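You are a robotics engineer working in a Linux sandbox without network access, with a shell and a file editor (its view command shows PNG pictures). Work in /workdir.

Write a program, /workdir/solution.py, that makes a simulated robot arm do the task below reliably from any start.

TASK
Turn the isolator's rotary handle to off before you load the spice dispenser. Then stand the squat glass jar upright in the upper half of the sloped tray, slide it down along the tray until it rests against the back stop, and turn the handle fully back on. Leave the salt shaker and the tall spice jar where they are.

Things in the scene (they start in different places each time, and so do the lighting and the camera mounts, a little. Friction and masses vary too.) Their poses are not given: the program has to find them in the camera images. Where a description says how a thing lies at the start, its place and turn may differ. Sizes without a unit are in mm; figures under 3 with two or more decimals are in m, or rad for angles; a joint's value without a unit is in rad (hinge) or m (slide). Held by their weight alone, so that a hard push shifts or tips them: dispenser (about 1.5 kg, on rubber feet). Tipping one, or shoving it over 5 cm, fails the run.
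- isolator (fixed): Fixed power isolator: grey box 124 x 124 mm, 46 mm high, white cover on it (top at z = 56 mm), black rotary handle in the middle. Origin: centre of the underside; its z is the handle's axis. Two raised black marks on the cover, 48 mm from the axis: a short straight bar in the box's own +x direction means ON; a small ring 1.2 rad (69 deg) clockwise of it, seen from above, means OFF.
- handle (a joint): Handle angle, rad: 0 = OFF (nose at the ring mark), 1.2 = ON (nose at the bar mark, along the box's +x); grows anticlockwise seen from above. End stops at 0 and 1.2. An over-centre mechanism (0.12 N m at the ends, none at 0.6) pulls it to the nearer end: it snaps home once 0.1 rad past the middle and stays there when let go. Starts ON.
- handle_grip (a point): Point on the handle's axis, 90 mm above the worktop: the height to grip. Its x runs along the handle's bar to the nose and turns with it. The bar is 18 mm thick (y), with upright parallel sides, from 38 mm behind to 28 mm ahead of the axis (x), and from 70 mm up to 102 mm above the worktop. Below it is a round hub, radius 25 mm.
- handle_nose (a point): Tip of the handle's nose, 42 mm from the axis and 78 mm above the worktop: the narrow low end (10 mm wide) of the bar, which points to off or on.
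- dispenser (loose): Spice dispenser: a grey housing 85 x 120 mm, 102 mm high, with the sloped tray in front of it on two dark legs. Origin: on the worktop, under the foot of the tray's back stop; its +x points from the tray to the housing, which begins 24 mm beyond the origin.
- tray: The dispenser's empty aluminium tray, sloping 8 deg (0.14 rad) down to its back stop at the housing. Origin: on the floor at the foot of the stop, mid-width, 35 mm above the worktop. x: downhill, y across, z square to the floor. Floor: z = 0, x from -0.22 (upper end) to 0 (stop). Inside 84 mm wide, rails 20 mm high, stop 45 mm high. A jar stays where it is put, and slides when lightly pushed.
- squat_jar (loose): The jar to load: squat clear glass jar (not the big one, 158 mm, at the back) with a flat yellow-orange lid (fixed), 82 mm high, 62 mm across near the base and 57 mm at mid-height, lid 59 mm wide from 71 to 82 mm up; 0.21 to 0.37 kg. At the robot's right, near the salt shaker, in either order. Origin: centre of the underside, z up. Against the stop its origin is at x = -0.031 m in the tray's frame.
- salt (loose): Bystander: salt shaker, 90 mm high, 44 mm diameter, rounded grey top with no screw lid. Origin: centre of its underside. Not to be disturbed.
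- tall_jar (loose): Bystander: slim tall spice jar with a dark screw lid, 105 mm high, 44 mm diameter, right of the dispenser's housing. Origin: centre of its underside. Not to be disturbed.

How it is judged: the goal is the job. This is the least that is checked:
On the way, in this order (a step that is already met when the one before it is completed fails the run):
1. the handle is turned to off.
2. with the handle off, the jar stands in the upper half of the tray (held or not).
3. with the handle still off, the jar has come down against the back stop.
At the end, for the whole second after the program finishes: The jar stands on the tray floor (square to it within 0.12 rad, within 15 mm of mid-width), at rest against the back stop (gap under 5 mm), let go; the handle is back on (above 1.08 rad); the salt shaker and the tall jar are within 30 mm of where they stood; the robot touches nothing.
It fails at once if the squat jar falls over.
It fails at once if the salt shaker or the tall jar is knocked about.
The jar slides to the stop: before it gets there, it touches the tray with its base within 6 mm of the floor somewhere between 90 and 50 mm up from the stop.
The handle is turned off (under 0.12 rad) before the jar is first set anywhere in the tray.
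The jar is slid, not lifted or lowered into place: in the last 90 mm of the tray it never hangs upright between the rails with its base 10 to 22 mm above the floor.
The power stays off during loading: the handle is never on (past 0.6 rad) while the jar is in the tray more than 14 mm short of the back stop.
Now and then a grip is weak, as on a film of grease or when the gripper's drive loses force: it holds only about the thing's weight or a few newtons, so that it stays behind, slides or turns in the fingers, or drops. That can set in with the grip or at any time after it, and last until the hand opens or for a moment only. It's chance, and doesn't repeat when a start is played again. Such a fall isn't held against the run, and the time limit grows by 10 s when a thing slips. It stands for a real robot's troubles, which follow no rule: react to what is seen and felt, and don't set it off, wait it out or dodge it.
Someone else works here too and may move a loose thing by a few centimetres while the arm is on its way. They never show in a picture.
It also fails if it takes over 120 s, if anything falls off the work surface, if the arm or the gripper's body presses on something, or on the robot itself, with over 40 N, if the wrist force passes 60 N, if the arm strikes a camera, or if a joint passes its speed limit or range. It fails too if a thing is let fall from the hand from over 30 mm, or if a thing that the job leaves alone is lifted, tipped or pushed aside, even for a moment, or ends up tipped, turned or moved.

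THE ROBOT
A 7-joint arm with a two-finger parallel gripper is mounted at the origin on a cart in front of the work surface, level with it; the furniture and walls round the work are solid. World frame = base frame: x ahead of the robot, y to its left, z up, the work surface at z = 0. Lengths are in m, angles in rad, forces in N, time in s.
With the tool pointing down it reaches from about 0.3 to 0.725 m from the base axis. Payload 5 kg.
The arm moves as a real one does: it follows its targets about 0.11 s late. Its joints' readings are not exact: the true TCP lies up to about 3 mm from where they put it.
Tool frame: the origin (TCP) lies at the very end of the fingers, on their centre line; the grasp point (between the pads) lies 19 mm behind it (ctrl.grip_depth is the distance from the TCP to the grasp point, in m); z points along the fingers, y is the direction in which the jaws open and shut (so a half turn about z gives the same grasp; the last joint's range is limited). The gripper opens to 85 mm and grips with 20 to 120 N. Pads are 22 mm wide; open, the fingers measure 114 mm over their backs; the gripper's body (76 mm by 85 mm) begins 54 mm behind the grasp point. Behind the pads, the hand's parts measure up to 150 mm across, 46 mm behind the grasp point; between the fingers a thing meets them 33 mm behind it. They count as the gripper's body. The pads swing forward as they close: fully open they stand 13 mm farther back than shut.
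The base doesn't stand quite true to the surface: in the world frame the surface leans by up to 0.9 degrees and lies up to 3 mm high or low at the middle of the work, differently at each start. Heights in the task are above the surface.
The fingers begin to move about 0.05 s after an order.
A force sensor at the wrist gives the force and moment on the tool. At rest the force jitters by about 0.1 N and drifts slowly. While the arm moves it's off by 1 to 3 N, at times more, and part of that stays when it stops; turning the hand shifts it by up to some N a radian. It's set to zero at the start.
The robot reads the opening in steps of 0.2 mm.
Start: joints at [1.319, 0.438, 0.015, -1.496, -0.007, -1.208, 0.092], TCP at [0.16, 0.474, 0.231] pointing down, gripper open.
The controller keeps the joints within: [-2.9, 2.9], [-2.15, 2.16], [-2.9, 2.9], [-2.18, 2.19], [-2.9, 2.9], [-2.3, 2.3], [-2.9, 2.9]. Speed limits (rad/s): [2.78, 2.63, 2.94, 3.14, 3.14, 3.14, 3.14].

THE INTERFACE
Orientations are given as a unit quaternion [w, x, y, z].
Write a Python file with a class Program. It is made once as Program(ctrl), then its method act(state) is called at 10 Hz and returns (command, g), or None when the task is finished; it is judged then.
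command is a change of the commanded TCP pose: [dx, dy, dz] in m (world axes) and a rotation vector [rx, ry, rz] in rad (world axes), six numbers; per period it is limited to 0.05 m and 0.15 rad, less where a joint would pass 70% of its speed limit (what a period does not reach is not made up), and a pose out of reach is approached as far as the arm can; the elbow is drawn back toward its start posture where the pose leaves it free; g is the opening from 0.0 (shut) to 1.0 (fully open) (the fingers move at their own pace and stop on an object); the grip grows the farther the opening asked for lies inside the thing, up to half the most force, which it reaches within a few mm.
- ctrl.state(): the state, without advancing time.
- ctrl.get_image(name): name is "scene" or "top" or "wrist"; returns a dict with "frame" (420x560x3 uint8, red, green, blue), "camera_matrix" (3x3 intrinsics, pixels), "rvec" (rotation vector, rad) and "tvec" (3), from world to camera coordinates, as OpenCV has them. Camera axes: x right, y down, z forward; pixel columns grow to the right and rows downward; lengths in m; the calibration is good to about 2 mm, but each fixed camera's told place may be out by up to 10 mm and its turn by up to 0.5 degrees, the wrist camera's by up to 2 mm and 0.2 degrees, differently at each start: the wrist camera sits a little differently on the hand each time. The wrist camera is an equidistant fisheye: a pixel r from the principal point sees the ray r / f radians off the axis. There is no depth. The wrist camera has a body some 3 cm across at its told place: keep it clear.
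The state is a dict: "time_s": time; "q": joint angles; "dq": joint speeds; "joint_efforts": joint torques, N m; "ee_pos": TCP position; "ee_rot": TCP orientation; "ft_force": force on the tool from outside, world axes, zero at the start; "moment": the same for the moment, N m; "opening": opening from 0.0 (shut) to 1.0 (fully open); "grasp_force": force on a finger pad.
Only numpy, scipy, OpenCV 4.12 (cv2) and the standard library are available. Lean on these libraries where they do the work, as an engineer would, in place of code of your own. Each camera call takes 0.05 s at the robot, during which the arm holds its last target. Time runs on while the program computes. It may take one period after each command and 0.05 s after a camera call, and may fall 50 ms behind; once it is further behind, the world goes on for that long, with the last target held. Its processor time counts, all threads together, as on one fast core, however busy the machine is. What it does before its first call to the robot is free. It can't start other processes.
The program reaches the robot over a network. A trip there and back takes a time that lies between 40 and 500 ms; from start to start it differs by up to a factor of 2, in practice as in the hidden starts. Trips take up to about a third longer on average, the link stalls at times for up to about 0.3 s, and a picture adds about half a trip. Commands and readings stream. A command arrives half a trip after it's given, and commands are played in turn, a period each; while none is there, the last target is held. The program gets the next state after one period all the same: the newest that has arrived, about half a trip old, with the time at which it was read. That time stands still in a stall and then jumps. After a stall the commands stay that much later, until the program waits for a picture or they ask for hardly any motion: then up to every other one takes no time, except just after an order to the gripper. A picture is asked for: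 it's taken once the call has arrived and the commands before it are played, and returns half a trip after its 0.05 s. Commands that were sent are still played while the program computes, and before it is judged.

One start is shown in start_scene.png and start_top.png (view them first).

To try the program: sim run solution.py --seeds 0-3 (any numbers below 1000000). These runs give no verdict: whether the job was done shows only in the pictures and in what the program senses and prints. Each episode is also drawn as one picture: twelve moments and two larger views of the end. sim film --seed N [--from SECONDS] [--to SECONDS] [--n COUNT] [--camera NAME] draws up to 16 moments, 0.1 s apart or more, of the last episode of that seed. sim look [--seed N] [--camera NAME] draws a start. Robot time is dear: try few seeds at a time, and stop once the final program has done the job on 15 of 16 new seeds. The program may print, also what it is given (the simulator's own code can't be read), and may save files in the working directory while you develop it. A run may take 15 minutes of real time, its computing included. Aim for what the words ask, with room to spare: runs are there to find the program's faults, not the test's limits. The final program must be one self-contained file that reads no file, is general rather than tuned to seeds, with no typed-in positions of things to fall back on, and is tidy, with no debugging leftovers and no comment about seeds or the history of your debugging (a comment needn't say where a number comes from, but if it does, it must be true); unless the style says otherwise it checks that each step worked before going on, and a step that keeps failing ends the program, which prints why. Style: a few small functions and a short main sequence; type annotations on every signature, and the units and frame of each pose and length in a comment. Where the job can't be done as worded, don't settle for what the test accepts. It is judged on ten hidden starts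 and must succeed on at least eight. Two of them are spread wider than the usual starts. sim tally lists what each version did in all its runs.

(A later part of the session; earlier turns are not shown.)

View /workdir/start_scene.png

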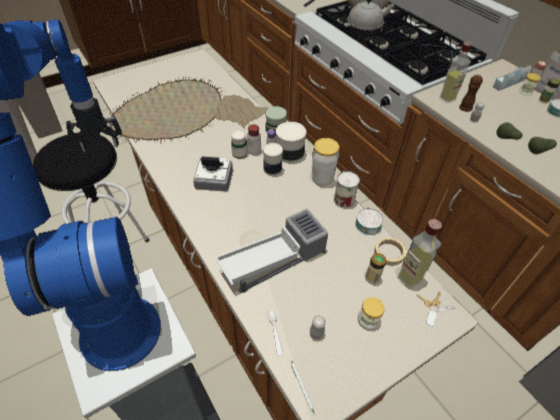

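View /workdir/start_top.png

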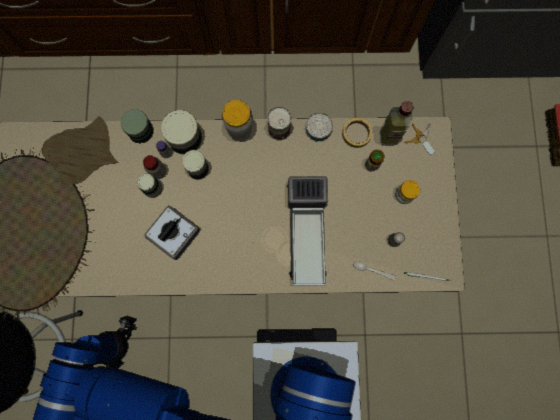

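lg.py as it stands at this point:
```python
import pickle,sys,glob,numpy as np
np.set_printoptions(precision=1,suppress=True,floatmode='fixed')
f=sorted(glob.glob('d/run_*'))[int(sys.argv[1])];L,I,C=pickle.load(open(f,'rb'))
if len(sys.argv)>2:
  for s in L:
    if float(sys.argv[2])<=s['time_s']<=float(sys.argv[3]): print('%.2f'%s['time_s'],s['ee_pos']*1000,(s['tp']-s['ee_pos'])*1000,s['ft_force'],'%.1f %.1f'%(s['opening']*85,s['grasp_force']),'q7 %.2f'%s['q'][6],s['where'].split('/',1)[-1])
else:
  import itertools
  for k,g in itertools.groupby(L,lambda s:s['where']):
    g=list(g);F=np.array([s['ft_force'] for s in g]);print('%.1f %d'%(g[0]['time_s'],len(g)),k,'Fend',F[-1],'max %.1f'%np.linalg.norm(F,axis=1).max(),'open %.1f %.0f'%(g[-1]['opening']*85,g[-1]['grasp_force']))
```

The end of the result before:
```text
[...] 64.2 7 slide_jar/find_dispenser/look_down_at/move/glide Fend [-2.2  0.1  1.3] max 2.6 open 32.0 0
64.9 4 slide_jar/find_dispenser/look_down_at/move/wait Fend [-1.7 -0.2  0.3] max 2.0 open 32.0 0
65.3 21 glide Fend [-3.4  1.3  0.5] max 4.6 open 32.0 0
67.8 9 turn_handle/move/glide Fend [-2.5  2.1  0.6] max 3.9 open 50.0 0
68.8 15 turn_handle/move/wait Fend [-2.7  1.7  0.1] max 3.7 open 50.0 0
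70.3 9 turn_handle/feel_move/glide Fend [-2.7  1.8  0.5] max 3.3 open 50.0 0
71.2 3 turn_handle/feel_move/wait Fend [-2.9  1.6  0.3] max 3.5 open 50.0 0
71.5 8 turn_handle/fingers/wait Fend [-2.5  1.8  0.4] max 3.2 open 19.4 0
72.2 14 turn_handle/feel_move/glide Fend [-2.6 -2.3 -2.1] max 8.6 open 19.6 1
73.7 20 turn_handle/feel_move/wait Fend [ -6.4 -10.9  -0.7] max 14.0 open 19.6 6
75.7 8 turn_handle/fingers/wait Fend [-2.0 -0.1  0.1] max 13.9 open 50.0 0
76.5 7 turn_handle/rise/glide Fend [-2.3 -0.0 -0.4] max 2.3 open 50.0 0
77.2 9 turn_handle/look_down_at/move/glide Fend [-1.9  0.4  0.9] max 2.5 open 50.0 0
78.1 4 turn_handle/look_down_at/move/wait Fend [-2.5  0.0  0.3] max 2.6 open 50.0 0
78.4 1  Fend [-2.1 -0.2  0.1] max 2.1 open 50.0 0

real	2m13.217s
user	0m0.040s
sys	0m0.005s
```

View /workdir/pics/film_3_1.png

```bash
cd /workdir; cat > im.py <<'E'
import pickle,sys,glob,numpy as np,cv2
f=sorted(glob.glob('d/run_*'))[int(sys.argv[1])];L,I,C=pickle.load(open(f,'rb'))
ix=[int(a) for a in sys.argv[2:]] or range(len(I));f=[cv2.putText(I[i]['frame'][...,::-1].copy(),str(i),(5,25),0,1,(0,0,255),2) for i in ix]
while len(f)%3: f.append(0*f[0])
cv2.imwrite('m.png',np.vstack([np.hstack(f[i:i+3]) for i in range(0,len(f),3)]))
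E
python3 im.py -1 1 2 3 5 6 9 10 11 12; for r in "3.5 7" "10.7 15" "20.8 22.5" "31.5 33.5" "43.2 45" "51.3 53.1" "62 64" "72 76.2"; do python3 lg.py -1 $r; echo; done
```

View /workdir/m.png

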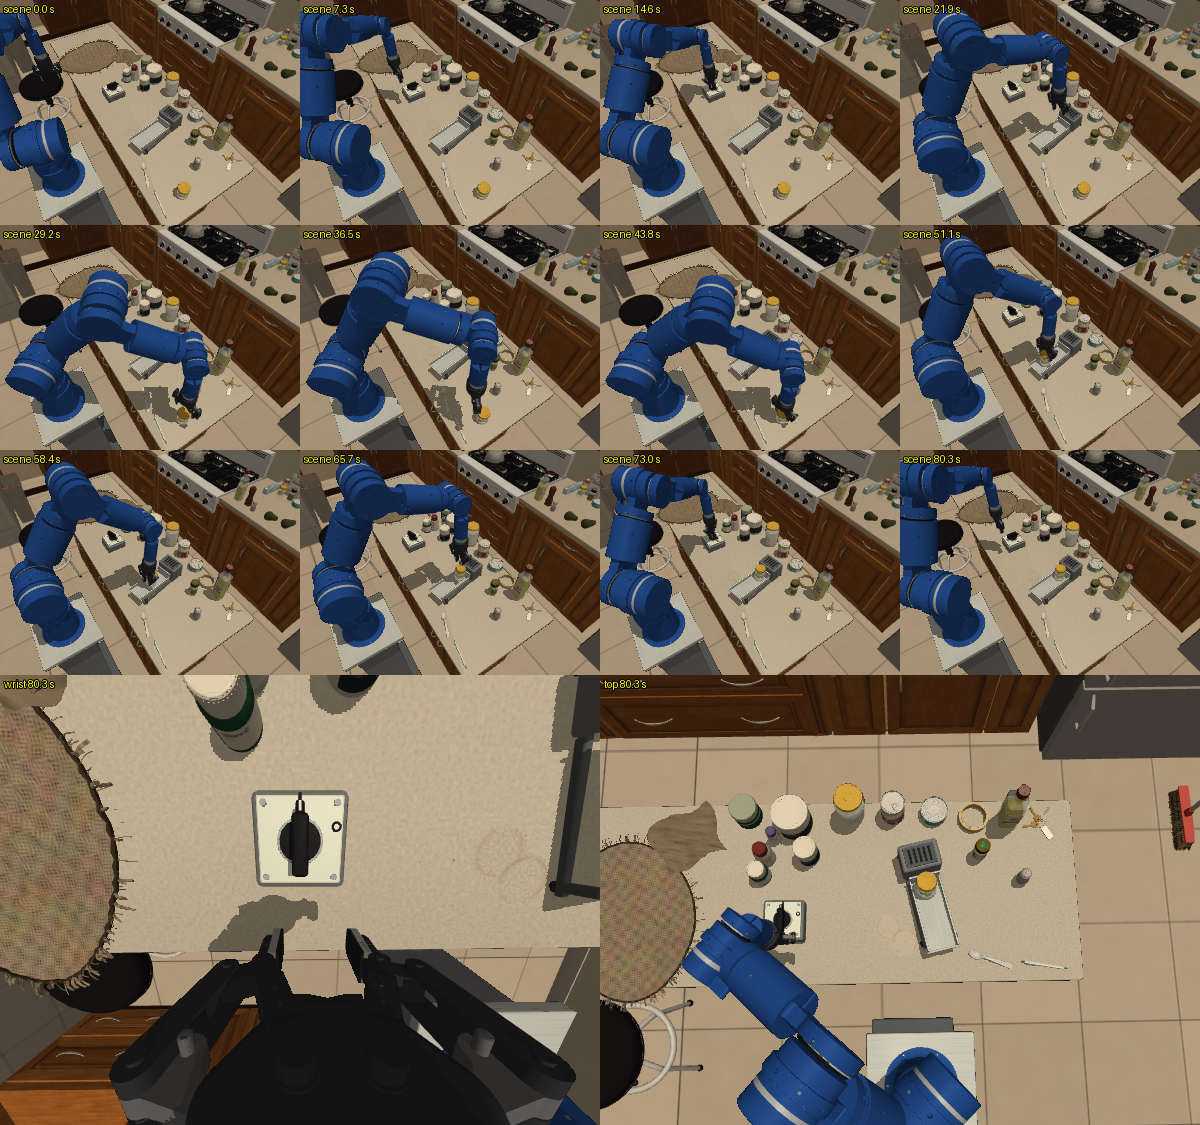

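```text
3.54 [252.4 445.9 210.4] [ 99.8 -27.3 -26.9] [-1.8 -0.5 -0.8] 85.0 0.0 q7 0.33 look_down_at/move/glide
3.67 [278.2 438.2 204.0] [ 92.7 -24.9 -25.1] [-1.3 -0.1 -0.8] 85.0 0.0 q7 0.39 look_down_at/move/glide
3.77 [297.2 433.0 199.2] [ 89.0 -24.0 -24.1] [-1.2  0.3 -0.2] 85.0 0.0 q7 0.45 look_down_at/move/glide
3.87 [319.8 427.1 194.1] [ 77.8 -21.4 -21.8] [-1.9 -0.2 -0.8] 85.0 0.0 q7 0.51 look_down_at/move/glide
3.96 [341.3 421.1 188.9] [ 63.4 -17.4 -18.3] [-2.1 -0.2 -1.9] 85.0 0.0 q7 0.57 look_down_at/move/glide
4.07 [364.2 415.0 183.0] [ 42.8 -12.0 -13.0] [-1.3  0.5  0.1] 85.0 0.0 q7 0.64 look_down_at/move/glide
4.15 [379.4 411.5 179.2] [27.6 -8.5 -9.2] [-1.2 -0.5  0.4] 85.0 0.0 q7 0.68 look_down_at/move/wait
4.25 [394.3 408.2 175.6] [12.7 -5.2 -5.6] [-1.3 -0.5 -0.5] 85.0 0.0 q7 0.73 look_down_at/move/wait
4.37 [406.0 403.3 173.0] [ 1.0 -0.3 -3.0] [-0.9 -0.2  0.9] 85.0 0.0 q7 0.76 look_down_at/move/wait
4.47 [410.4 400.2 172.1] [-3.4  2.8 -2.1] [-1.3 -0.4 -0.1] 85.0 0.0 q7 0.78 look_down_at/move/wait
4.56 [410.0 401.0 171.2] [-3.0  2.0 -1.2] [-1.6 -0.3  0.4] 85.0 0.0 q7 0.79 look_down_at/move/wait
4.67 [407.9 404.5 169.8] [-0.9 -1.5  0.2] [-1.9 -0.1 -0.2] 85.0 0.0 q7 0.79 look_down_at/move/wait
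4.75 [407.4 406.0 169.1] [-0.4 -3.0  0.9] [-2.0  0.3  0.1] 85.0 0.0 q7 0.80 look_down_at/move/wait
4.86 [407.5 404.9 168.6] [-0.5 -1.9  1.4] [-1.8  0.2  0.1] 85.0 0.0 q7 0.80 look_down_at/move/wait
4.96 [407.4 403.4 169.3] [-0.4 -0.4  0.7] [-2.2 -0.3 -0.0] 85.0 0.0 q7 0.80 look_down_at/move/wait
5.05 [407.3 403.2 170.2] [-0.3 -0.2 -0.2] [-2.1 -0.0  0.1] 85.0 0.0 q7 0.81 look_down_at/move/wait
5.16 [407.0 403.2 170.8] [-0.0 -0.2 -0.8] [-1.9 -0.0  0.1] 85.0 0.0 q7 0.81 look_down_at/move/wait
5.27 [406.7 402.9 170.6] [ 0.3  0.1 -0.6] [-1.9  0.2 -0.1] 85.0 0.0 q7 0.82 look_down_at/move/wait
5.37 [406.5 402.6 170.5] [ 0.5  0.4 -0.5] [-1.9  0.1  0.1] 85.0 0.0 q7 0.82 look_down_at/move/wait
5.45 [406.4 402.4 170.4] [ 0.6  0.6 -0.4] [-1.9  0.1  0.0] 85.0 0.0 q7 0.82 look_down_at/move/wait
5.54 [406.2 402.3 170.5] [ 0.8  0.7 -0.5] [-1.8  0.1  0.2] 85.0 0.0 q7 0.82 look_down_at/move/wait
5.66 [406.2 402.3 170.5] [ 0.8  0.7 -0.5] [-2.1 -0.1 -0.0] 85.0 0.0 q7 0.83 look_down_at/move/wait
5.76 [406.7 402.8 170.6] [ 0.3  0.2 -0.6] [-2.1  0.1  0.1] 85.0 0.0 q7 0.83 look_down_at/move/wait
5.86 [406.9 403.0 170.5] [ 0.1 -0.0 -0.5] [-2.0 -0.0  0.0] 85.0 0.0 q7 0.83 look_down_at/move/wait
5.97 [407.0 403.1 170.5] [-0.0 -0.1 -0.5] [-2.2  0.1  0.1] 85.0 0.0 q7 0.83 look_down_at/move/wait
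6.05 [407.0 403.2 170.5] [-0.0 -0.2 -0.5] [-2.0  0.0  0.1] 85.0 0.0 q7 0.84 look_down_at/move/wait
6.17 [407.1 403.2 170.5] [-0.1 -0.2 -0.5] [-2.1  0.0  0.1] 85.0 0.0 q7 0.84 look_down_at/move/wait
6.26 [407.1 403.3 170.5] [-0.1 -0.3 -0.5] [-2.1  0.1  0.0] 85.0 0.0 q7 0.84 look_down_at/move/wait
6.36 [407.1 403.3 170.5] [-0.1 -0.3 -0.5] [-2.1  0.1  0.1] 85.0 0.0 q7 0.84 look_down_at/move/wait
6.45 [407.1 403.3 170.5] [-0.1 -0.3 -0.5] [-2.1 -0.0  0.1] 85.0 0.0 q7 0.85 look_down_at/move/wait
6.55 [407.1 403.3 170.5] [-0.1 -0.3 -0.5] [-2.1  0.1  0.1] 85.0 0.0 q7 0.85 look_down_at/move/wait
6.63 [407.1 403.3 170.5] [-0.1 -0.3 -0.5] [-2.1  0.1  0.0] 85.0 0.0 q7 0.85 look_down_at/move/glide
6.77 [407.2 403.3 170.5] [-0.2 -0.3 -0.5] [-2.1  0.0  0.1] 85.0 0.0 q7 0.85 look_down_at/move/wait
6.87 [407.2 403.3 170.5] [-0.2 -0.3 -0.5] [-2.1  0.0  0.0] 85.0 0.0 q7 0.85 look_down_at/move/wait
6.91 [407.2 403.3 170.5] [-0.2 -0.3 -0.5] [-2.1 -0.0  0.1] 85.0 0.0 q7 0.85 look_down_at/move/wait

10.78 [489.2 403.5  77.7] [0.1 0.2 0.2] [-1.9  0.2  0.0] 50.0 0.0 q7 0.83 fingers/wait
10.87 [489.2 403.6  77.6] [0.0 0.1 0.3] [-2.0  0.0  0.1] 50.0 0.0 q7 0.83 fingers/wait
10.97 [489.2 403.6  77.4] [0.1 0.1 0.5] [-1.9  0.0  0.2] 50.0 0.0 q7 0.83 fingers/wait
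11.07 [489.1 403.5  77.2] [0.2 0.2 0.7] [-2.0  0.0  0.1] 38.0 0.0 q7 0.83 fingers/wait
11.18 [489.0 403.5  77.0] [0.2 0.2 0.9] [-1.9 -0.0 -0.0] 23.0 0.0 q7 0.83 fingers/wait
11.29 [489.3 402.3  76.7] [-0.1  1.4  1.2] [-2.9 -1.2  1.1] 19.6 0.6 q7 0.83 fingers/wait
11.36 [489.3 402.4  76.6] [-0.0  1.3  1.2] [-0.3 -4.9  3.9] 19.6 2.4 q7 0.83 fingers/wait
11.48 [489.4 402.5  76.6] [-0.1  1.3  1.2] [-5.6 -9.0  9.9] 19.6 4.5 q7 0.83 feel_move/glide
11.56 [489.4 402.5  76.6] [-0.2  1.2  1.3] [-6.3 -9.3  9.0] 19.6 4.6 q7 0.83 feel_move/glide
11.69 [489.4 402.4  76.4] [-0.2  1.3  1.4] [-1.9 -5.5  5.7] 19.6 2.7 q7 0.83 feel_move/glide
11.78 [489.4 402.4  76.3] [-0.1  1.3  1.5] [-2.3 -6.7  7.9] 19.6 3.3 q7 0.83 feel_move/glide
11.88 [489.4 402.4  76.3] [-0.2  1.3  1.5] [-0.9 -7.8  7.5] 19.6 4.0 q7 0.84 feel_move/glide
11.98 [489.5 402.3  76.3] [-0.3  1.4  1.5] [  3.5 -10.9   5.8] 19.6 5.3 q7 0.87 feel_move/glide
12.09 [488.9 401.6  76.4] [0.3 2.1 1.5] [ 4.5 -3.3 -2.5] 19.6 4.2 q7 0.93 feel_move/glide
12.18 [488.7 401.6  76.8] [0.6 2.1 1.1] [  5.5   1.2 -15.1] 19.6 7.9 q7 1.00 feel_move/glide
12.26 [488.8 401.8  76.7] [0.4 1.9 1.2] [ 0.3 -1.5 -5.0] 19.6 7.8 q7 1.07 feel_move/glide
12.32 [489.0 402.0  76.6] [0.3 1.7 1.3] [-5.6 -6.7  3.4] 19.6 8.0 q7 1.13 feel_move/glide
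12.45 [489.1 402.2  76.6] [0.1 1.5 1.3] [-10.6  -7.6   9.4] 19.6 7.5 q7 1.27 feel_move/glide
12.53 [489.2 402.4  76.6] [0.1 1.4 1.2] [-11.1  -6.9   8.4] 19.6 6.4 q7 1.36 feel_move/glide
12.68 [489.3 403.1  76.7] [-0.1  0.6  1.2] [-10.6  -2.2  10.0] 19.6 4.0 q7 1.54 feel_move/glide
12.78 [489.5 403.7  76.6] [-0.3  0.0  1.3] [-8.4 -1.4  6.6] 19.6 2.9 q7 1.66 feel_move/glide
12.88 [489.8 403.7  76.5] [-0.5  0.0  1.4] [-7.5  0.2  5.2] 19.6 2.5 q7 1.76 feel_move/wait
12.98 [489.8 403.8  76.4] [-0.6 -0.0  1.5] [-7.5  0.8  5.2] 19.6 2.4 q7 1.84 feel_move/wait
13.09 [489.7 403.9  76.3] [-0.5 -0.1  1.5] [-8.0  2.3  5.2] 19.6 2.4 q7 1.90 feel_move/wait
13.17 [489.8 403.8  76.3] [-0.6 -0.1  1.5] [-3.0  1.6  0.3] 19.6 0.2 q7 1.92 feel_move/wait
13.25 [489.8 403.8  76.3] [-0.6 -0.1  1.5] [-2.2  2.2  0.1] 19.4 0.0 q7 1.93 feel_move/wait
13.37 [489.9 402.3  76.5] [-0.6  1.4  1.4] [-2.4  1.6  0.3] 19.4 0.0 q7 1.94 feel_move/wait
13.44 [489.6 403.1  76.2] [-0.4  0.6  1.7] [-2.9  1.5  0.1] 19.4 0.0 q7 1.94 feel_move/wait
13.57 [488.8 405.4  75.0] [ 0.4 -1.7  2.9] [-2.8  1.9 -0.2] 19.4 0.0 q7 1.95 feel_move/wait
13.68 [489.3 405.6  75.7] [-0.1 -1.9  2.2] [-4.5  2.1 -1.5] 19.4 0.9 q7 1.95 feel_move/wait
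13.76 [489.6 404.3  76.7] [-0.4 -0.6  1.2] [-2.5  1.8  0.0] 19.4 0.0 q7 1.95 feel_move/wait
13.89 [489.7 403.6  78.1] [-0.5  0.1 -0.2] [-2.5  1.8 -0.1] 19.4 0.0 q7 1.96 feel_move/wait
13.97 [489.4 403.6  78.2] [-0.2  0.1 -0.3] [-2.6  1.9 -0.0] 19.4 0.0 q7 1.96 feel_move/wait
14.06 [489.0 403.5  78.0] [ 0.3  0.2 -0.1] [-2.6  1.9 -0.2] 19.4 0.0 q7 1.96 feel_move/wait
14.15 [488.7 403.2  77.8] [0.5 0.5 0.1] [-2.5  1.9 -0.1] 19.4 0.0 q7 1.97 feel_move/wait
14.28 [488.5 403.1  77.8] [0.7 0.6 0.0] [-0.8  3.7 -2.1] 19.4 1.2 q7 1.97 feel_move/wait
14.37 [488.5 403.0  77.9] [ 0.8  0.7 -0.0] [ 1.2  5.2 -3.7] 19.6 2.4 q7 1.97 feel_move/wait
14.47 [488.4 403.0  77.9] [ 0.8  0.7 -0.0] [ 1.7  5.5 -5.5] 19.6 2.7 q7 1.98 feel_move/wait
14.59 [488.5 403.1  77.8] [0.7 0.7 0.0] [-0.3  4.2 -2.6] 19.6 1.5 q7 1.98 feel_move/wait
14.68 [488.6 403.1  77.8] [0.7 0.6 0.0] [-1.5  3.3 -1.4] 19.6 0.8 q7 1.98 feel_move/wait
14.72 [488.6 403.1  77.8] [0.6 0.6 0.0] [-2.1  2.8 -0.8] 19.6 0.4 q7 1.98 feel_move/wait
14.87 [488.9 403.2  77.9] [ 0.4  0.5 -0.0] [-2.7  1.9 -0.0] 19.4 0.0 q7 1.99 fingers/wait
14.99 [489.1 403.4  77.9] [ 0.2  0.3 -0.0] [-2.7  2.0  0.0] 19.4 0.0 q7 1.99 fingers/wait

20.87 [551.9 -10.5 205.4] [  6.4 -29.0  -5.4] [-2.2 -1.5 -0.2] 50.0 0.0 q7 -0.00 look_down_at/move/wait
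20.98 [555.0 -26.4 204.8] [  3.3 -13.1  -4.8] [-1.7 -0.7  0.0] 50.0 0.0 q7 -0.08 look_down_at/move/wait
21.05 [556.6 -34.1 204.6] [ 1.7 -5.4 -4.6] [-1.5 -0.6  0.0] 50.0 0.0 q7 -0.11 look_down_at/move/wait
21.16 [558.2 -39.2 204.4] [ 0.1 -0.3 -4.4] [-1.5 -0.6 -0.2] 50.0 0.0 q7 -0.14 look_down_at/move/wait
21.27 [559.3 -39.3 203.0] [-1.0 -0.2 -3.0] [-1.4 -0.0 -0.1] 50.0 0.0 q7 -0.15 look_down_at/move/wait
21.32 [559.4 -39.4 202.3] [-1.1 -0.1 -2.3] [-1.7 -0.1 -0.0] 50.0 0.0 q7 -0.15 look_down_at/move/wait
21.47 [558.6 -40.4 200.6] [-0.3  1.0 -0.6] [-1.6 -0.2  0.1] 50.0 0.0 q7 -0.16 look_down_at/move/wait
21.57 [558.4 -40.4 200.4] [-0.0  0.9 -0.4] [-1.8 -0.2  0.2] 50.0 0.0 q7 -0.16 look_down_at/move/wait
21.67 [558.4 -39.7 200.3] [-0.1  0.2 -0.3] [-1.6 -0.1  0.2] 50.0 0.0 q7 -0.16 look_down_at/move/wait
21.77 [558.5 -39.2 200.2] [-0.2 -0.2 -0.2] [-1.6 -0.1  0.1] 50.0 0.0 q7 -0.16 look_down_at/move/wait
21.87 [558.4 -39.4 200.1] [-0.1 -0.1 -0.1] [-1.7 -0.3  0.2] 50.0 0.0 q7 -0.16 look_down_at/move/wait
21.98 [558.4 -39.5 200.1] [-0.1  0.1 -0.1] [-1.7 -0.2  0.0] 50.0 0.0 q7 -0.17 look_down_at/move/wait
22.03 [558.4 -39.6 200.0] [-0.0  0.1 -0.0] [-1.6 -0.1  0.0] 50.0 0.0 q7 -0.17 look_down_at/move/wait
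22.14 [558.4 -39.5 200.0] [-0.0  0.0 -0.0] [-1.6 -0.1 -0.0] 50.0 0.0 q7 -0.17 look_down_at/move/wait
22.27 [558.3 -39.5 200.0] [-0.0  0.0 -0.0] [-1.5 -0.2  0.1] 50.0 0.0 q7 -0.17 look_down_at/move/wait
22.37 [558.3 -39.5 200.0] [-0.0  0.0 -0.0] [-1.6 -0.1  0.2] 50.0 0.0 q7 -0.17 look_down_at/move/wait
22.46 [558.4 -39.5 200.0] [-1.3 -2.4 -0.0] [-1.5 -0.3  0.1] 50.0 0.0 q7 -0.17 find_jar/look_down_at/move/glide

31.53 [ 460.3 -400.5   42.8] [ 0.1 -0.1 -0.3] [-1.6 -0.1 -0.0] 85.0 0.0 q7 -0.75 grasp_jar/fingers/wait
31.67 [ 460.2 -400.4   42.3] [ 0.2 -0.2  0.2] [-1.8 -0.3  0.1] 85.0 0.0 q7 -0.75 grasp_jar/fingers/wait
31.77 [ 460.1 -400.3   42.4] [ 0.3 -0.3  0.1] [-1.7 -0.3  0.1] 85.0 0.0 q7 -0.75 grasp_jar/fingers/wait
31.86 [ 460.0 -400.2   42.4] [ 0.4 -0.4  0.1] [-1.9 -0.3  0.2] 85.0 0.0 q7 -0.75 grasp_jar/fingers/wait
31.98 [ 459.8 -400.1   42.5] [ 0.6 -0.5  0.0] [-1.8 -0.1  0.2] 70.6 0.0 q7 -0.75 grasp_jar/fingers/wait
32.01 [ 459.8 -400.2   42.5] [ 0.6 -0.5  0.0] [-1.1 -4.3  4.3] 66.0 2.4 q7 -0.75 grasp_jar/fingers/wait
32.17 [ 459.8 -400.3   42.9] [ 0.6 -0.3 -0.4] [-2.6  3.5 37.1] 58.2 57.7 q7 -0.75 grasp_jar/fingers/wait
32.23 [ 459.5 -400.1   42.5] [ 0.9 -0.5 -0.0] [-3.6  0.8 -1.9] 57.8 37.2 q7 -0.75 grasp_jar/fingers/wait
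32.36 [ 459.1 -399.6   41.6] [ 1.3 -1.0  3.5] [-1.6 -0.8  0.9] 58.6 7.3 q7 -0.75 carry_to_tray/glide
32.44 [ 458.9 -399.4   41.2] [ 1.5 -1.2 11.2] [-1.4 -0.8  0.5] 58.6 6.3 q7 -0.75 carry_to_tray/glide
32.57 [ 459.1 -399.5   41.4] [ 1.3 -1.1 22.8] [-2.0  0.2 -0.4] 58.6 6.3 q7 -0.75 carry_to_tray/glide
32.67 [ 460.0 -400.1   42.0] [ 0.4 -0.5 37.2] [-2.0  0.2 -0.4] 58.6 6.2 q7 -0.75 carry_to_tray/glide
32.76 [ 460.6 -400.5   42.5] [-0.2 -0.1 53.9] [-2.4  0.3 -0.1] 58.6 6.2 q7 -0.76 carry_to_tray/glide
32.86 [ 460.4 -400.2   43.7] [-0.0 -0.4 70.5] [-1.3 -0.7 -0.7] 58.6 6.2 q7 -0.76 carry_to_tray/glide
32.96 [ 458.6 -399.2   51.4] [ 1.8 -1.4 79.9] [-1.9 -0.2 -1.2] 58.6 5.7 q7 -0.76 carry_to_tray/glide
33.02 [ 458.5 -399.5   60.1] [ 1.9 -1.1 86.3] [-2.7  0.9 -0.5] 58.6 5.1 q7 -0.76 carry_to_tray/glide
33.17 [ 459.6 -402.0   90.5] [ 0.8  1.4 67.5] [-1.9  0.0 -0.1] 51.0 0.0 q7 -0.76 carry_to_tray/glide
33.27 [ 459.2 -402.8  107.7] [ 1.2  2.2 50.3] [-0.5 -0.3  0.8] 36.8 0.0 q7 -0.76 fingers/wait

43.20 [ 459.8 -398.7   42.5] [ 0.1 -0.1  0.0] [-1.7 -0.1  0.1] 85.0 0.0 q7 -0.75 grasp_jar/fingers/wait
43.29 [ 459.8 -398.7   42.5] [ 0.1 -0.1  0.1] [-1.8 -0.1  0.2] 85.0 0.0 q7 -0.75 grasp_jar/fingers/wait
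43.40 [ 459.7 -398.5   42.5] [ 0.3 -0.3  0.1] [-1.9 -0.2  0.3] 85.0 0.0 q7 -0.75 grasp_jar/fingers/wait
43.49 [ 459.6 -398.5   42.6] [ 0.4 -0.3  0.0] [-1.7 -0.1  0.3] 85.0 0.0 q7 -0.75 grasp_jar/fingers/wait
43.60 [ 459.4 -398.4   42.6] [ 0.5 -0.4 -0.0] [-1.7 -0.2  0.2] 72.8 0.0 q7 -0.75 grasp_jar/fingers/wait
43.70 [ 459.2 -398.4   42.4] [ 0.7 -0.4  0.2] [-0.6 -0.6  1.6] 58.8 1.4 q7 -0.75 grasp_jar/fingers/wait
43.74 [ 459.3 -398.4   42.5] [ 0.7 -0.4  0.0] [ 0.1  3.1 36.5] 57.4 58.6 q7 -0.75 grasp_jar/fingers/wait
43.90 [ 459.2 -398.4   42.6] [ 0.7 -0.4 -0.0] [ 2.0 -1.2 26.7] 57.4 58.5 q7 -0.75 grasp_jar/fingers/wait
44.00 [ 459.3 -398.4   42.6] [ 0.7 -0.4  2.5] [ 3.1 -2.0 21.7] 57.4 59.0 q7 -0.75 carry_to_tray/glide
44.08 [ 459.3 -398.4   42.7] [ 0.7 -0.4  9.8] [ 2.2 -2.4 15.6] 57.4 60.4 q7 -0.76 carry_to_tray/glide
44.19 [ 459.1 -398.2   42.7] [ 0.8 -0.6 21.5] [ 1.7 -2.3 14.1] 57.4 60.7 q7 -0.76 carry_to_tray/glide
44.30 [ 459.0 -398.2   42.7] [ 0.9 -0.6 36.6] [ 2.5 -2.1 19.3] 57.4 61.0 q7 -0.76 carry_to_tray/glide
44.40 [ 459.1 -398.2   42.7] [ 0.8 -0.6 53.6] [-2.7 -0.3 10.1] 57.4 61.6 q7 -0.76 carry_to_tray/glide
44.50 [ 458.7 -397.6   43.0] [ 1.2 -1.2 71.2] [-0.7 -0.2 -3.4] 57.4 64.4 q7 -0.76 carry_to_tray/glide
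44.60 [ 456.0 -395.9   49.0] [ 3.9 -2.9 82.3] [-2.1  0.3 -4.0] 57.4 64.5 q7 -0.76 carry_to_tray/glide
44.70 [ 457.0 -397.5   65.3] [ 2.9 -1.3 81.1] [-2.6 -0.4 -4.3] 57.4 64.5 q7 -0.76 carry_to_tray/glide
44.81 [ 458.4 -399.8   87.4] [ 1.5  1.0 70.7] [-0.1 -0.5 -2.3] 57.4 64.5 q7 -0.76 carry_to_tray/glide
44.90 [ 458.0 -400.6  104.8] [ 1.9  1.8 60.7] [-1.5 -0.3 -2.9] 57.4 64.5 q7 -0.76 carry_to_tray/glide
45.00 [ 457.9 -400.7  122.4] [ 2.0  1.9 45.6] [-1.7 -0.6 -3.5] 57.4 64.5 q7 -0.77 carry_to_tray/glide

51.31 [464.6 -56.6 100.5] [-0.4 -0.0 -1.3] [-1.5 -0.1 -2.4] 57.4 64.4 q7 -0.20 carry_to_tray/set_down/touch
51.40 [464.6 -56.6 100.2] [-0.4 -0.0 -1.4] [-1.4 -0.2 -2.4] 57.4 64.4 q7 -0.20 carry_to_tray/set_down/touch
51.51 [464.7 -56.6  99.9] [-0.5 -0.0 -1.4] [-1.4 -0.3 -2.4] 57.4 64.4 q7 -0.20 carry_to_tray/set_down/touch
51.62 [464.7 -56.7  99.7] [-0.6 -0.0 -1.4] [-1.6 -0.1 -2.3] 57.4 64.4 q7 -0.20 carry_to_tray/set_down/touch
51.71 [464.8 -56.7  99.4] [-0.7 -0.0 -1.5] [-1.5 -0.2 -2.4] 57.4 64.4 q7 -0.20 carry_to_tray/set_down/touch
51.83 [464.4 -56.7  99.0] [-0.4 -0.0 -1.3] [-1.4 -0.2 -2.2] 57.4 64.4 q7 -0.20 carry_to_tray/set_down/touch
51.90 [464.0 -56.7  98.6] [ 0.0 -0.0 -1.2] [-1.6 -0.3 -2.4] 57.4 64.4 q7 -0.20 carry_to_tray/set_down/touch
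51.96 [464.0 -56.7  98.4] [-0.0 -0.0 -1.3] [-1.6 -0.1 -2.3] 57.4 64.4 q7 -0.20 carry_to_tray/set_down/touch
52.09 [464.1 -56.7  98.1] [-0.1  0.0  0.0] [-1.0 -0.1  0.5] 57.4 64.5 q7 -0.20 carry_to_tray/set_down/touch
52.22 [464.2 -56.8  98.0] [-0.1  0.1  0.1] [-1.2  0.4  7.3] 57.4 64.6 q7 -0.20 carry_to_tray/set_down/fingers/wait
52.32 [464.2 -56.8  97.9] [-0.2  0.1  0.2] [-1.4  0.9 12.1] 57.4 64.7 q7 -0.20 carry_to_tray/set_down/fingers/wait
52.42 [464.2 -56.9  97.9] [-0.2  0.2  0.2] [-1.0  1.2 15.0] 57.4 64.7 q7 -0.20 carry_to_tray/set_down/fingers/wait
52.52 [464.1 -56.8  97.8] [-0.0  0.1  0.3] [-1.5 -0.3  0.1] 60.8 0.0 q7 -0.20 carry_to_tray/set_down/fingers/wait
52.61 [464.1 -56.7  97.8] [-0.0  0.0  0.3] [-1.5 -0.4  0.3] 73.6 0.0 q7 -0.20 carry_to_tray/set_down/fingers/wait
52.62 [464.1 -56.7  97.8] [-0.0  0.0  0.3] [-1.4 -0.4  0.4] 74.6 0.0 q7 -0.20 carry_to_tray/set_down/fingers/wait
52.80 [464.0 -56.7  97.8] [0.1 0.0 0.3] [-1.5 -0.1  0.5] 85.0 0.0 q7 -0.20 carry_to_tray/set_down/fingers/wait
52.92 [464.0 -56.7  97.9] [0.1 0.0 0.2] [-1.4 -0.2  0.4] 85.0 0.0 q7 -0.20 carry_to_tray/set_down/fingers/wait
53.00 [463.9 -56.7  97.9] [-1.5 -0.3  0.5] [-1.5 -0.2  0.4] 85.0 0.0 q7 -0.20 move/glide

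62.04 [540.6 -36.9  72.8] [ 1.1  0.3 -0.2] [-1.7 -0.4  0.4] 32.0 0.1 q7 -0.14 touch
62.11 [540.6 -36.9  72.7] [ 1.4  0.4 -0.2] [-1.6 -0.5  0.3] 32.0 0.0 q7 -0.14 touch
62.25 [540.9 -36.9  72.7] [ 1.4  0.3 -0.2] [-1.7 -0.4  0.4] 32.0 0.0 q7 -0.14 touch
62.35 [541.4 -36.8  72.7] [ 1.2  0.3 -0.2] [-1.7 -0.3  0.3] 32.0 0.1 q7 -0.14 touch
62.42 [541.7 -36.7  72.6] [ 1.2  0.3 -0.1] [-1.6 -0.3  0.1] 32.0 0.1 q7 -0.14 touch
62.53 [541.6 -36.7  72.6] [ 1.6  0.3 -0.2] [-1.5 -0.2  0.4] 32.0 0.0 q7 -0.14 touch
62.64 [542.0 -36.6  72.5] [ 1.4  0.4 -0.2] [-3.5 -0.8  1.0] 32.0 0.9 q7 -0.13 touch
62.73 [542.0 -36.7  72.5] [ 1.8  0.5 -0.2] [-2.9 -0.8  1.1] 32.0 0.7 q7 -0.13 touch
62.84 [542.2 -36.7  72.5] [-0.0  0.1  0.1] [-4.8 -1.2  2.2] 32.0 1.6 q7 -0.13 touch
62.94 [542.3 -36.7  72.4] [-2.2 -0.3  0.4] [-6.6 -1.7  3.8] 32.0 2.4 q7 -0.13 glide
63.04 [542.4 -36.7  72.4] [-7.5 -1.5  1.1] [-8.0 -1.9  4.7] 32.0 3.0 q7 -0.13 glide
63.13 [542.5 -36.8  72.4] [-12.7  -2.6   1.9] [-8.9 -2.1  5.7] 32.0 3.4 q7 -0.13 glide
63.25 [542.5 -36.8  72.4] [-14.8  -3.1   2.2] [-9.3 -2.0  6.2] 32.0 3.5 q7 -0.13 glide
63.33 [542.4 -36.8  72.4] [-14.8  -3.1   4.8] [-8.7 -2.0  6.4] 32.0 3.4 q7 -0.13 rise/glide
63.42 [540.3 -36.7  71.3] [-12.6  -3.1  13.3] [-1.6 -0.4  0.3] 32.0 0.0 q7 -0.13 rise/glide
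63.55 [532.4 -36.0  69.2] [-4.8 -3.8 26.8] [-1.7  0.3 -0.1] 32.0 0.0 q7 -0.14 rise/glide
63.62 [528.5 -36.9  71.1] [-0.9 -3.0 38.8] [-2.2  0.1  0.6] 32.0 0.0 q7 -0.14 rise/glide
63.72 [527.3 -39.7  74.8] [ 0.3 -0.1 49.9] [-1.5 -0.3  0.8] 32.0 0.0 q7 -0.14 rise/glide
63.79 [528.0 -40.8  77.2] [-0.3  1.0 61.4] [-1.4 -0.3  0.3] 32.0 0.0 q7 -0.14 rise/glide
63.95 [525.0 -40.8  85.5] [ 2.7  1.0 64.5] [-1.9  0.1 -0.5] 32.0 0.0 q7 -0.15 rise/glide

72.06 [488.9 403.4  76.5] [0.4 0.3 1.3] [-2.5  1.8  0.3] 19.4 0.0 q7 2.03 fingers/wait
72.17 [488.8 403.3  76.3] [0.5 0.4 1.6] [-2.5  1.8  0.4] 19.4 0.0 q7 2.03 fingers/wait
72.25 [488.7 403.2  76.1] [0.5 0.5 1.8] [-2.6  1.9  0.4] 19.4 0.0 q7 2.03 feel_move/glide
72.37 [488.7 403.2  75.9] [0.6 0.5 2.0] [-2.7  1.7  0.2] 19.4 0.0 q7 2.03 feel_move/glide
72.46 [488.6 403.1  75.7] [0.6 0.6 2.2] [-2.7  1.8  0.5] 19.4 0.0 q7 2.03 feel_move/glide
72.56 [488.6 403.1  75.8] [0.6 0.6 2.1] [-2.8  2.0  0.4] 19.4 0.0 q7 2.03 feel_move/glide
72.67 [489.1 403.3  76.9] [0.1 0.4 1.0] [-2.4  1.8  0.0] 19.4 0.0 q7 2.03 feel_move/glide
72.76 [489.4 403.3  77.6] [-0.2  0.4  0.3] [-2.5  2.3  0.4] 19.4 0.0 q7 2.00 feel_move/glide
72.83 [489.3 403.4  77.7] [-0.0  0.3  0.1] [-3.8  2.4  0.1] 19.6 2.1 q7 1.97 feel_move/glide
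72.97 [489.0 403.4  77.6] [0.2 0.3 0.2] [-3.9  0.4  2.0] 19.6 4.8 q7 1.87 feel_move/glide
73.07 [488.8 403.3  77.6] [0.4 0.4 0.3] [-5.4  0.1  2.3] 19.6 4.8 q7 1.78 feel_move/glide
73.17 [488.6 403.2  77.6] [0.6 0.5 0.3] [-6.7 -0.4  1.2] 19.6 4.7 q7 1.68 feel_move/glide
73.25 [488.4 403.0  77.5] [0.8 0.7 0.3] [-5.9 -1.8  1.7] 19.6 4.4 q7 1.58 feel_move/glide
73.36 [488.2 402.8  77.5] [1.0 0.9 0.4] [-6.9 -3.5  1.6] 19.6 3.9 q7 1.45 feel_move/glide
73.43 [488.2 402.6  77.4] [1.0 1.1 0.4] [-7.1 -4.3  2.3] 19.6 3.3 q7 1.36 feel_move/glide
73.58 [488.5 402.5  77.5] [0.7 1.2 0.4] [-2.6 -2.3 -2.1] 19.6 1.3 q7 1.21 feel_move/glide
73.66 [488.7 402.5  77.4] [0.6 1.2 0.4] [-6.7 -6.3  2.4] 19.6 3.7 q7 1.13 feel_move/wait
73.69 [488.7 402.5  77.4] [0.6 1.2 0.4] [-6.3 -7.0  2.5] 19.6 3.9 q7 1.10 feel_move/wait
73.87 [488.7 402.2  77.4] [0.5 1.5 0.5] [-6.6 -9.6  2.4] 19.6 4.9 q7 0.99 feel_move/wait
73.95 [488.7 402.1  77.4] [0.5 1.6 0.5] [-10.2  -7.6   2.3] 19.6 3.8 q7 0.97 feel_move/wait
74.07 [488.8 402.2  77.4] [0.5 1.5 0.4] [-6.8 -4.7 -0.5] 19.6 2.3 q7 0.95 feel_move/wait
74.17 [488.5 402.2  77.4] [0.8 1.5 0.5] [ 0.2 -2.7  2.2] 19.6 1.3 q7 0.94 feel_move/wait
74.26 [488.5 402.1  78.0] [ 0.7  1.6 -0.1] [-2.3 -1.2 -1.2] 19.6 0.6 q7 0.94 feel_move/wait
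74.36 [489.7 402.3  79.6] [-0.4  1.4 -1.7] [-4.6 -5.6 -5.6] 19.6 2.9 q7 0.94 feel_move/wait
74.47 [490.0 402.4  80.5] [-0.8  1.3 -2.7] [-3.1 -7.8 -8.1] 19.6 3.9 q7 0.93 feel_move/wait
74.56 [490.0 402.5  81.0] [-0.8  1.3 -3.2] [-2.6 -9.5 -9.9] 19.6 4.7 q7 0.93 feel_move/wait
74.64 [490.1 402.4  81.1] [-0.8  1.3 -3.2] [-3.1 -9.0 -6.7] 19.6 4.5 q7 0.93 feel_move/wait
74.74 [490.1 402.4  81.1] [-0.9  1.3 -3.2] [ -6.0 -10.7  -1.3] 19.6 5.4 q7 0.92 feel_move/wait
74.87 [490.1 402.4  81.1] [-0.9  1.3 -3.2] [ -5.2 -10.2  -2.7] 19.6 5.1 q7 0.92 feel_move/wait
74.96 [490.1 402.4  81.1] [-0.9  1.3 -3.2] [ -5.4 -10.3  -2.3] 19.6 5.1 q7 0.92 feel_move/wait
75.03 [490.1 402.4  81.1] [-0.9  1.3 -3.2] [ -5.5 -10.4  -2.1] 19.6 5.2 q7 0.91 feel_move/wait
75.16 [490.1 402.4  81.1] [-0.9  1.3 -3.2] [ -5.6 -10.5  -1.9] 19.6 5.2 q7 0.91 feel_move/wait
75.26 [490.1 402.5  81.1] [-0.9  1.2 -3.2] [ -5.7 -10.6  -1.6] 19.6 5.3 q7 0.91 feel_move/wait
75.37 [490.1 402.5  81.1] [-0.9  1.2 -3.2] [ -6.0 -10.8  -1.4] 19.6 5.4 q7 0.91 feel_move/wait
75.47 [490.1 402.5  81.1] [-0.9  1.2 -3.2] [ -6.1 -10.9  -0.9] 19.6 5.4 q7 0.90 feel_move/wait
75.57 [490.2 402.5  81.1] [-0.9  1.2 -3.2] [ -6.4 -10.9  -0.7] 19.6 5.5 q7 0.90 feel_move/wait
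75.67 [490.2 402.5  81.1] [-0.9  1.2 -3.2] [ -6.7 -11.2  -0.3] 19.6 5.6 q7 0.90 fingers/wait
75.77 [490.2 402.5  81.1] [-0.9  1.2 -3.2] [ -6.9 -11.4  -0.0] 19.6 5.7 q7 0.90 fingers/wait
75.86 [490.1 402.5  81.1] [-0.9  1.2 -3.3] [ -7.1 -11.5   0.3] 19.6 5.8 q7 0.89 fingers/wait
75.96 [490.1 402.5  81.1] [-0.9  1.2 -3.2] [ -7.3 -11.7   0.7] 19.6 5.9 q7 0.89 fingers/wait
76.08 [490.3 404.3  81.6] [-1.0 -0.6 -3.8] [-2.1 -0.2  0.0] 34.0 0.0 q7 0.89 fingers/wait
76.17 [490.1 405.1  81.1] [-0.8 -1.4 -3.2] [-2.1  0.1  0.5] 47.6 0.0 q7 0.89 fingers/wait
```

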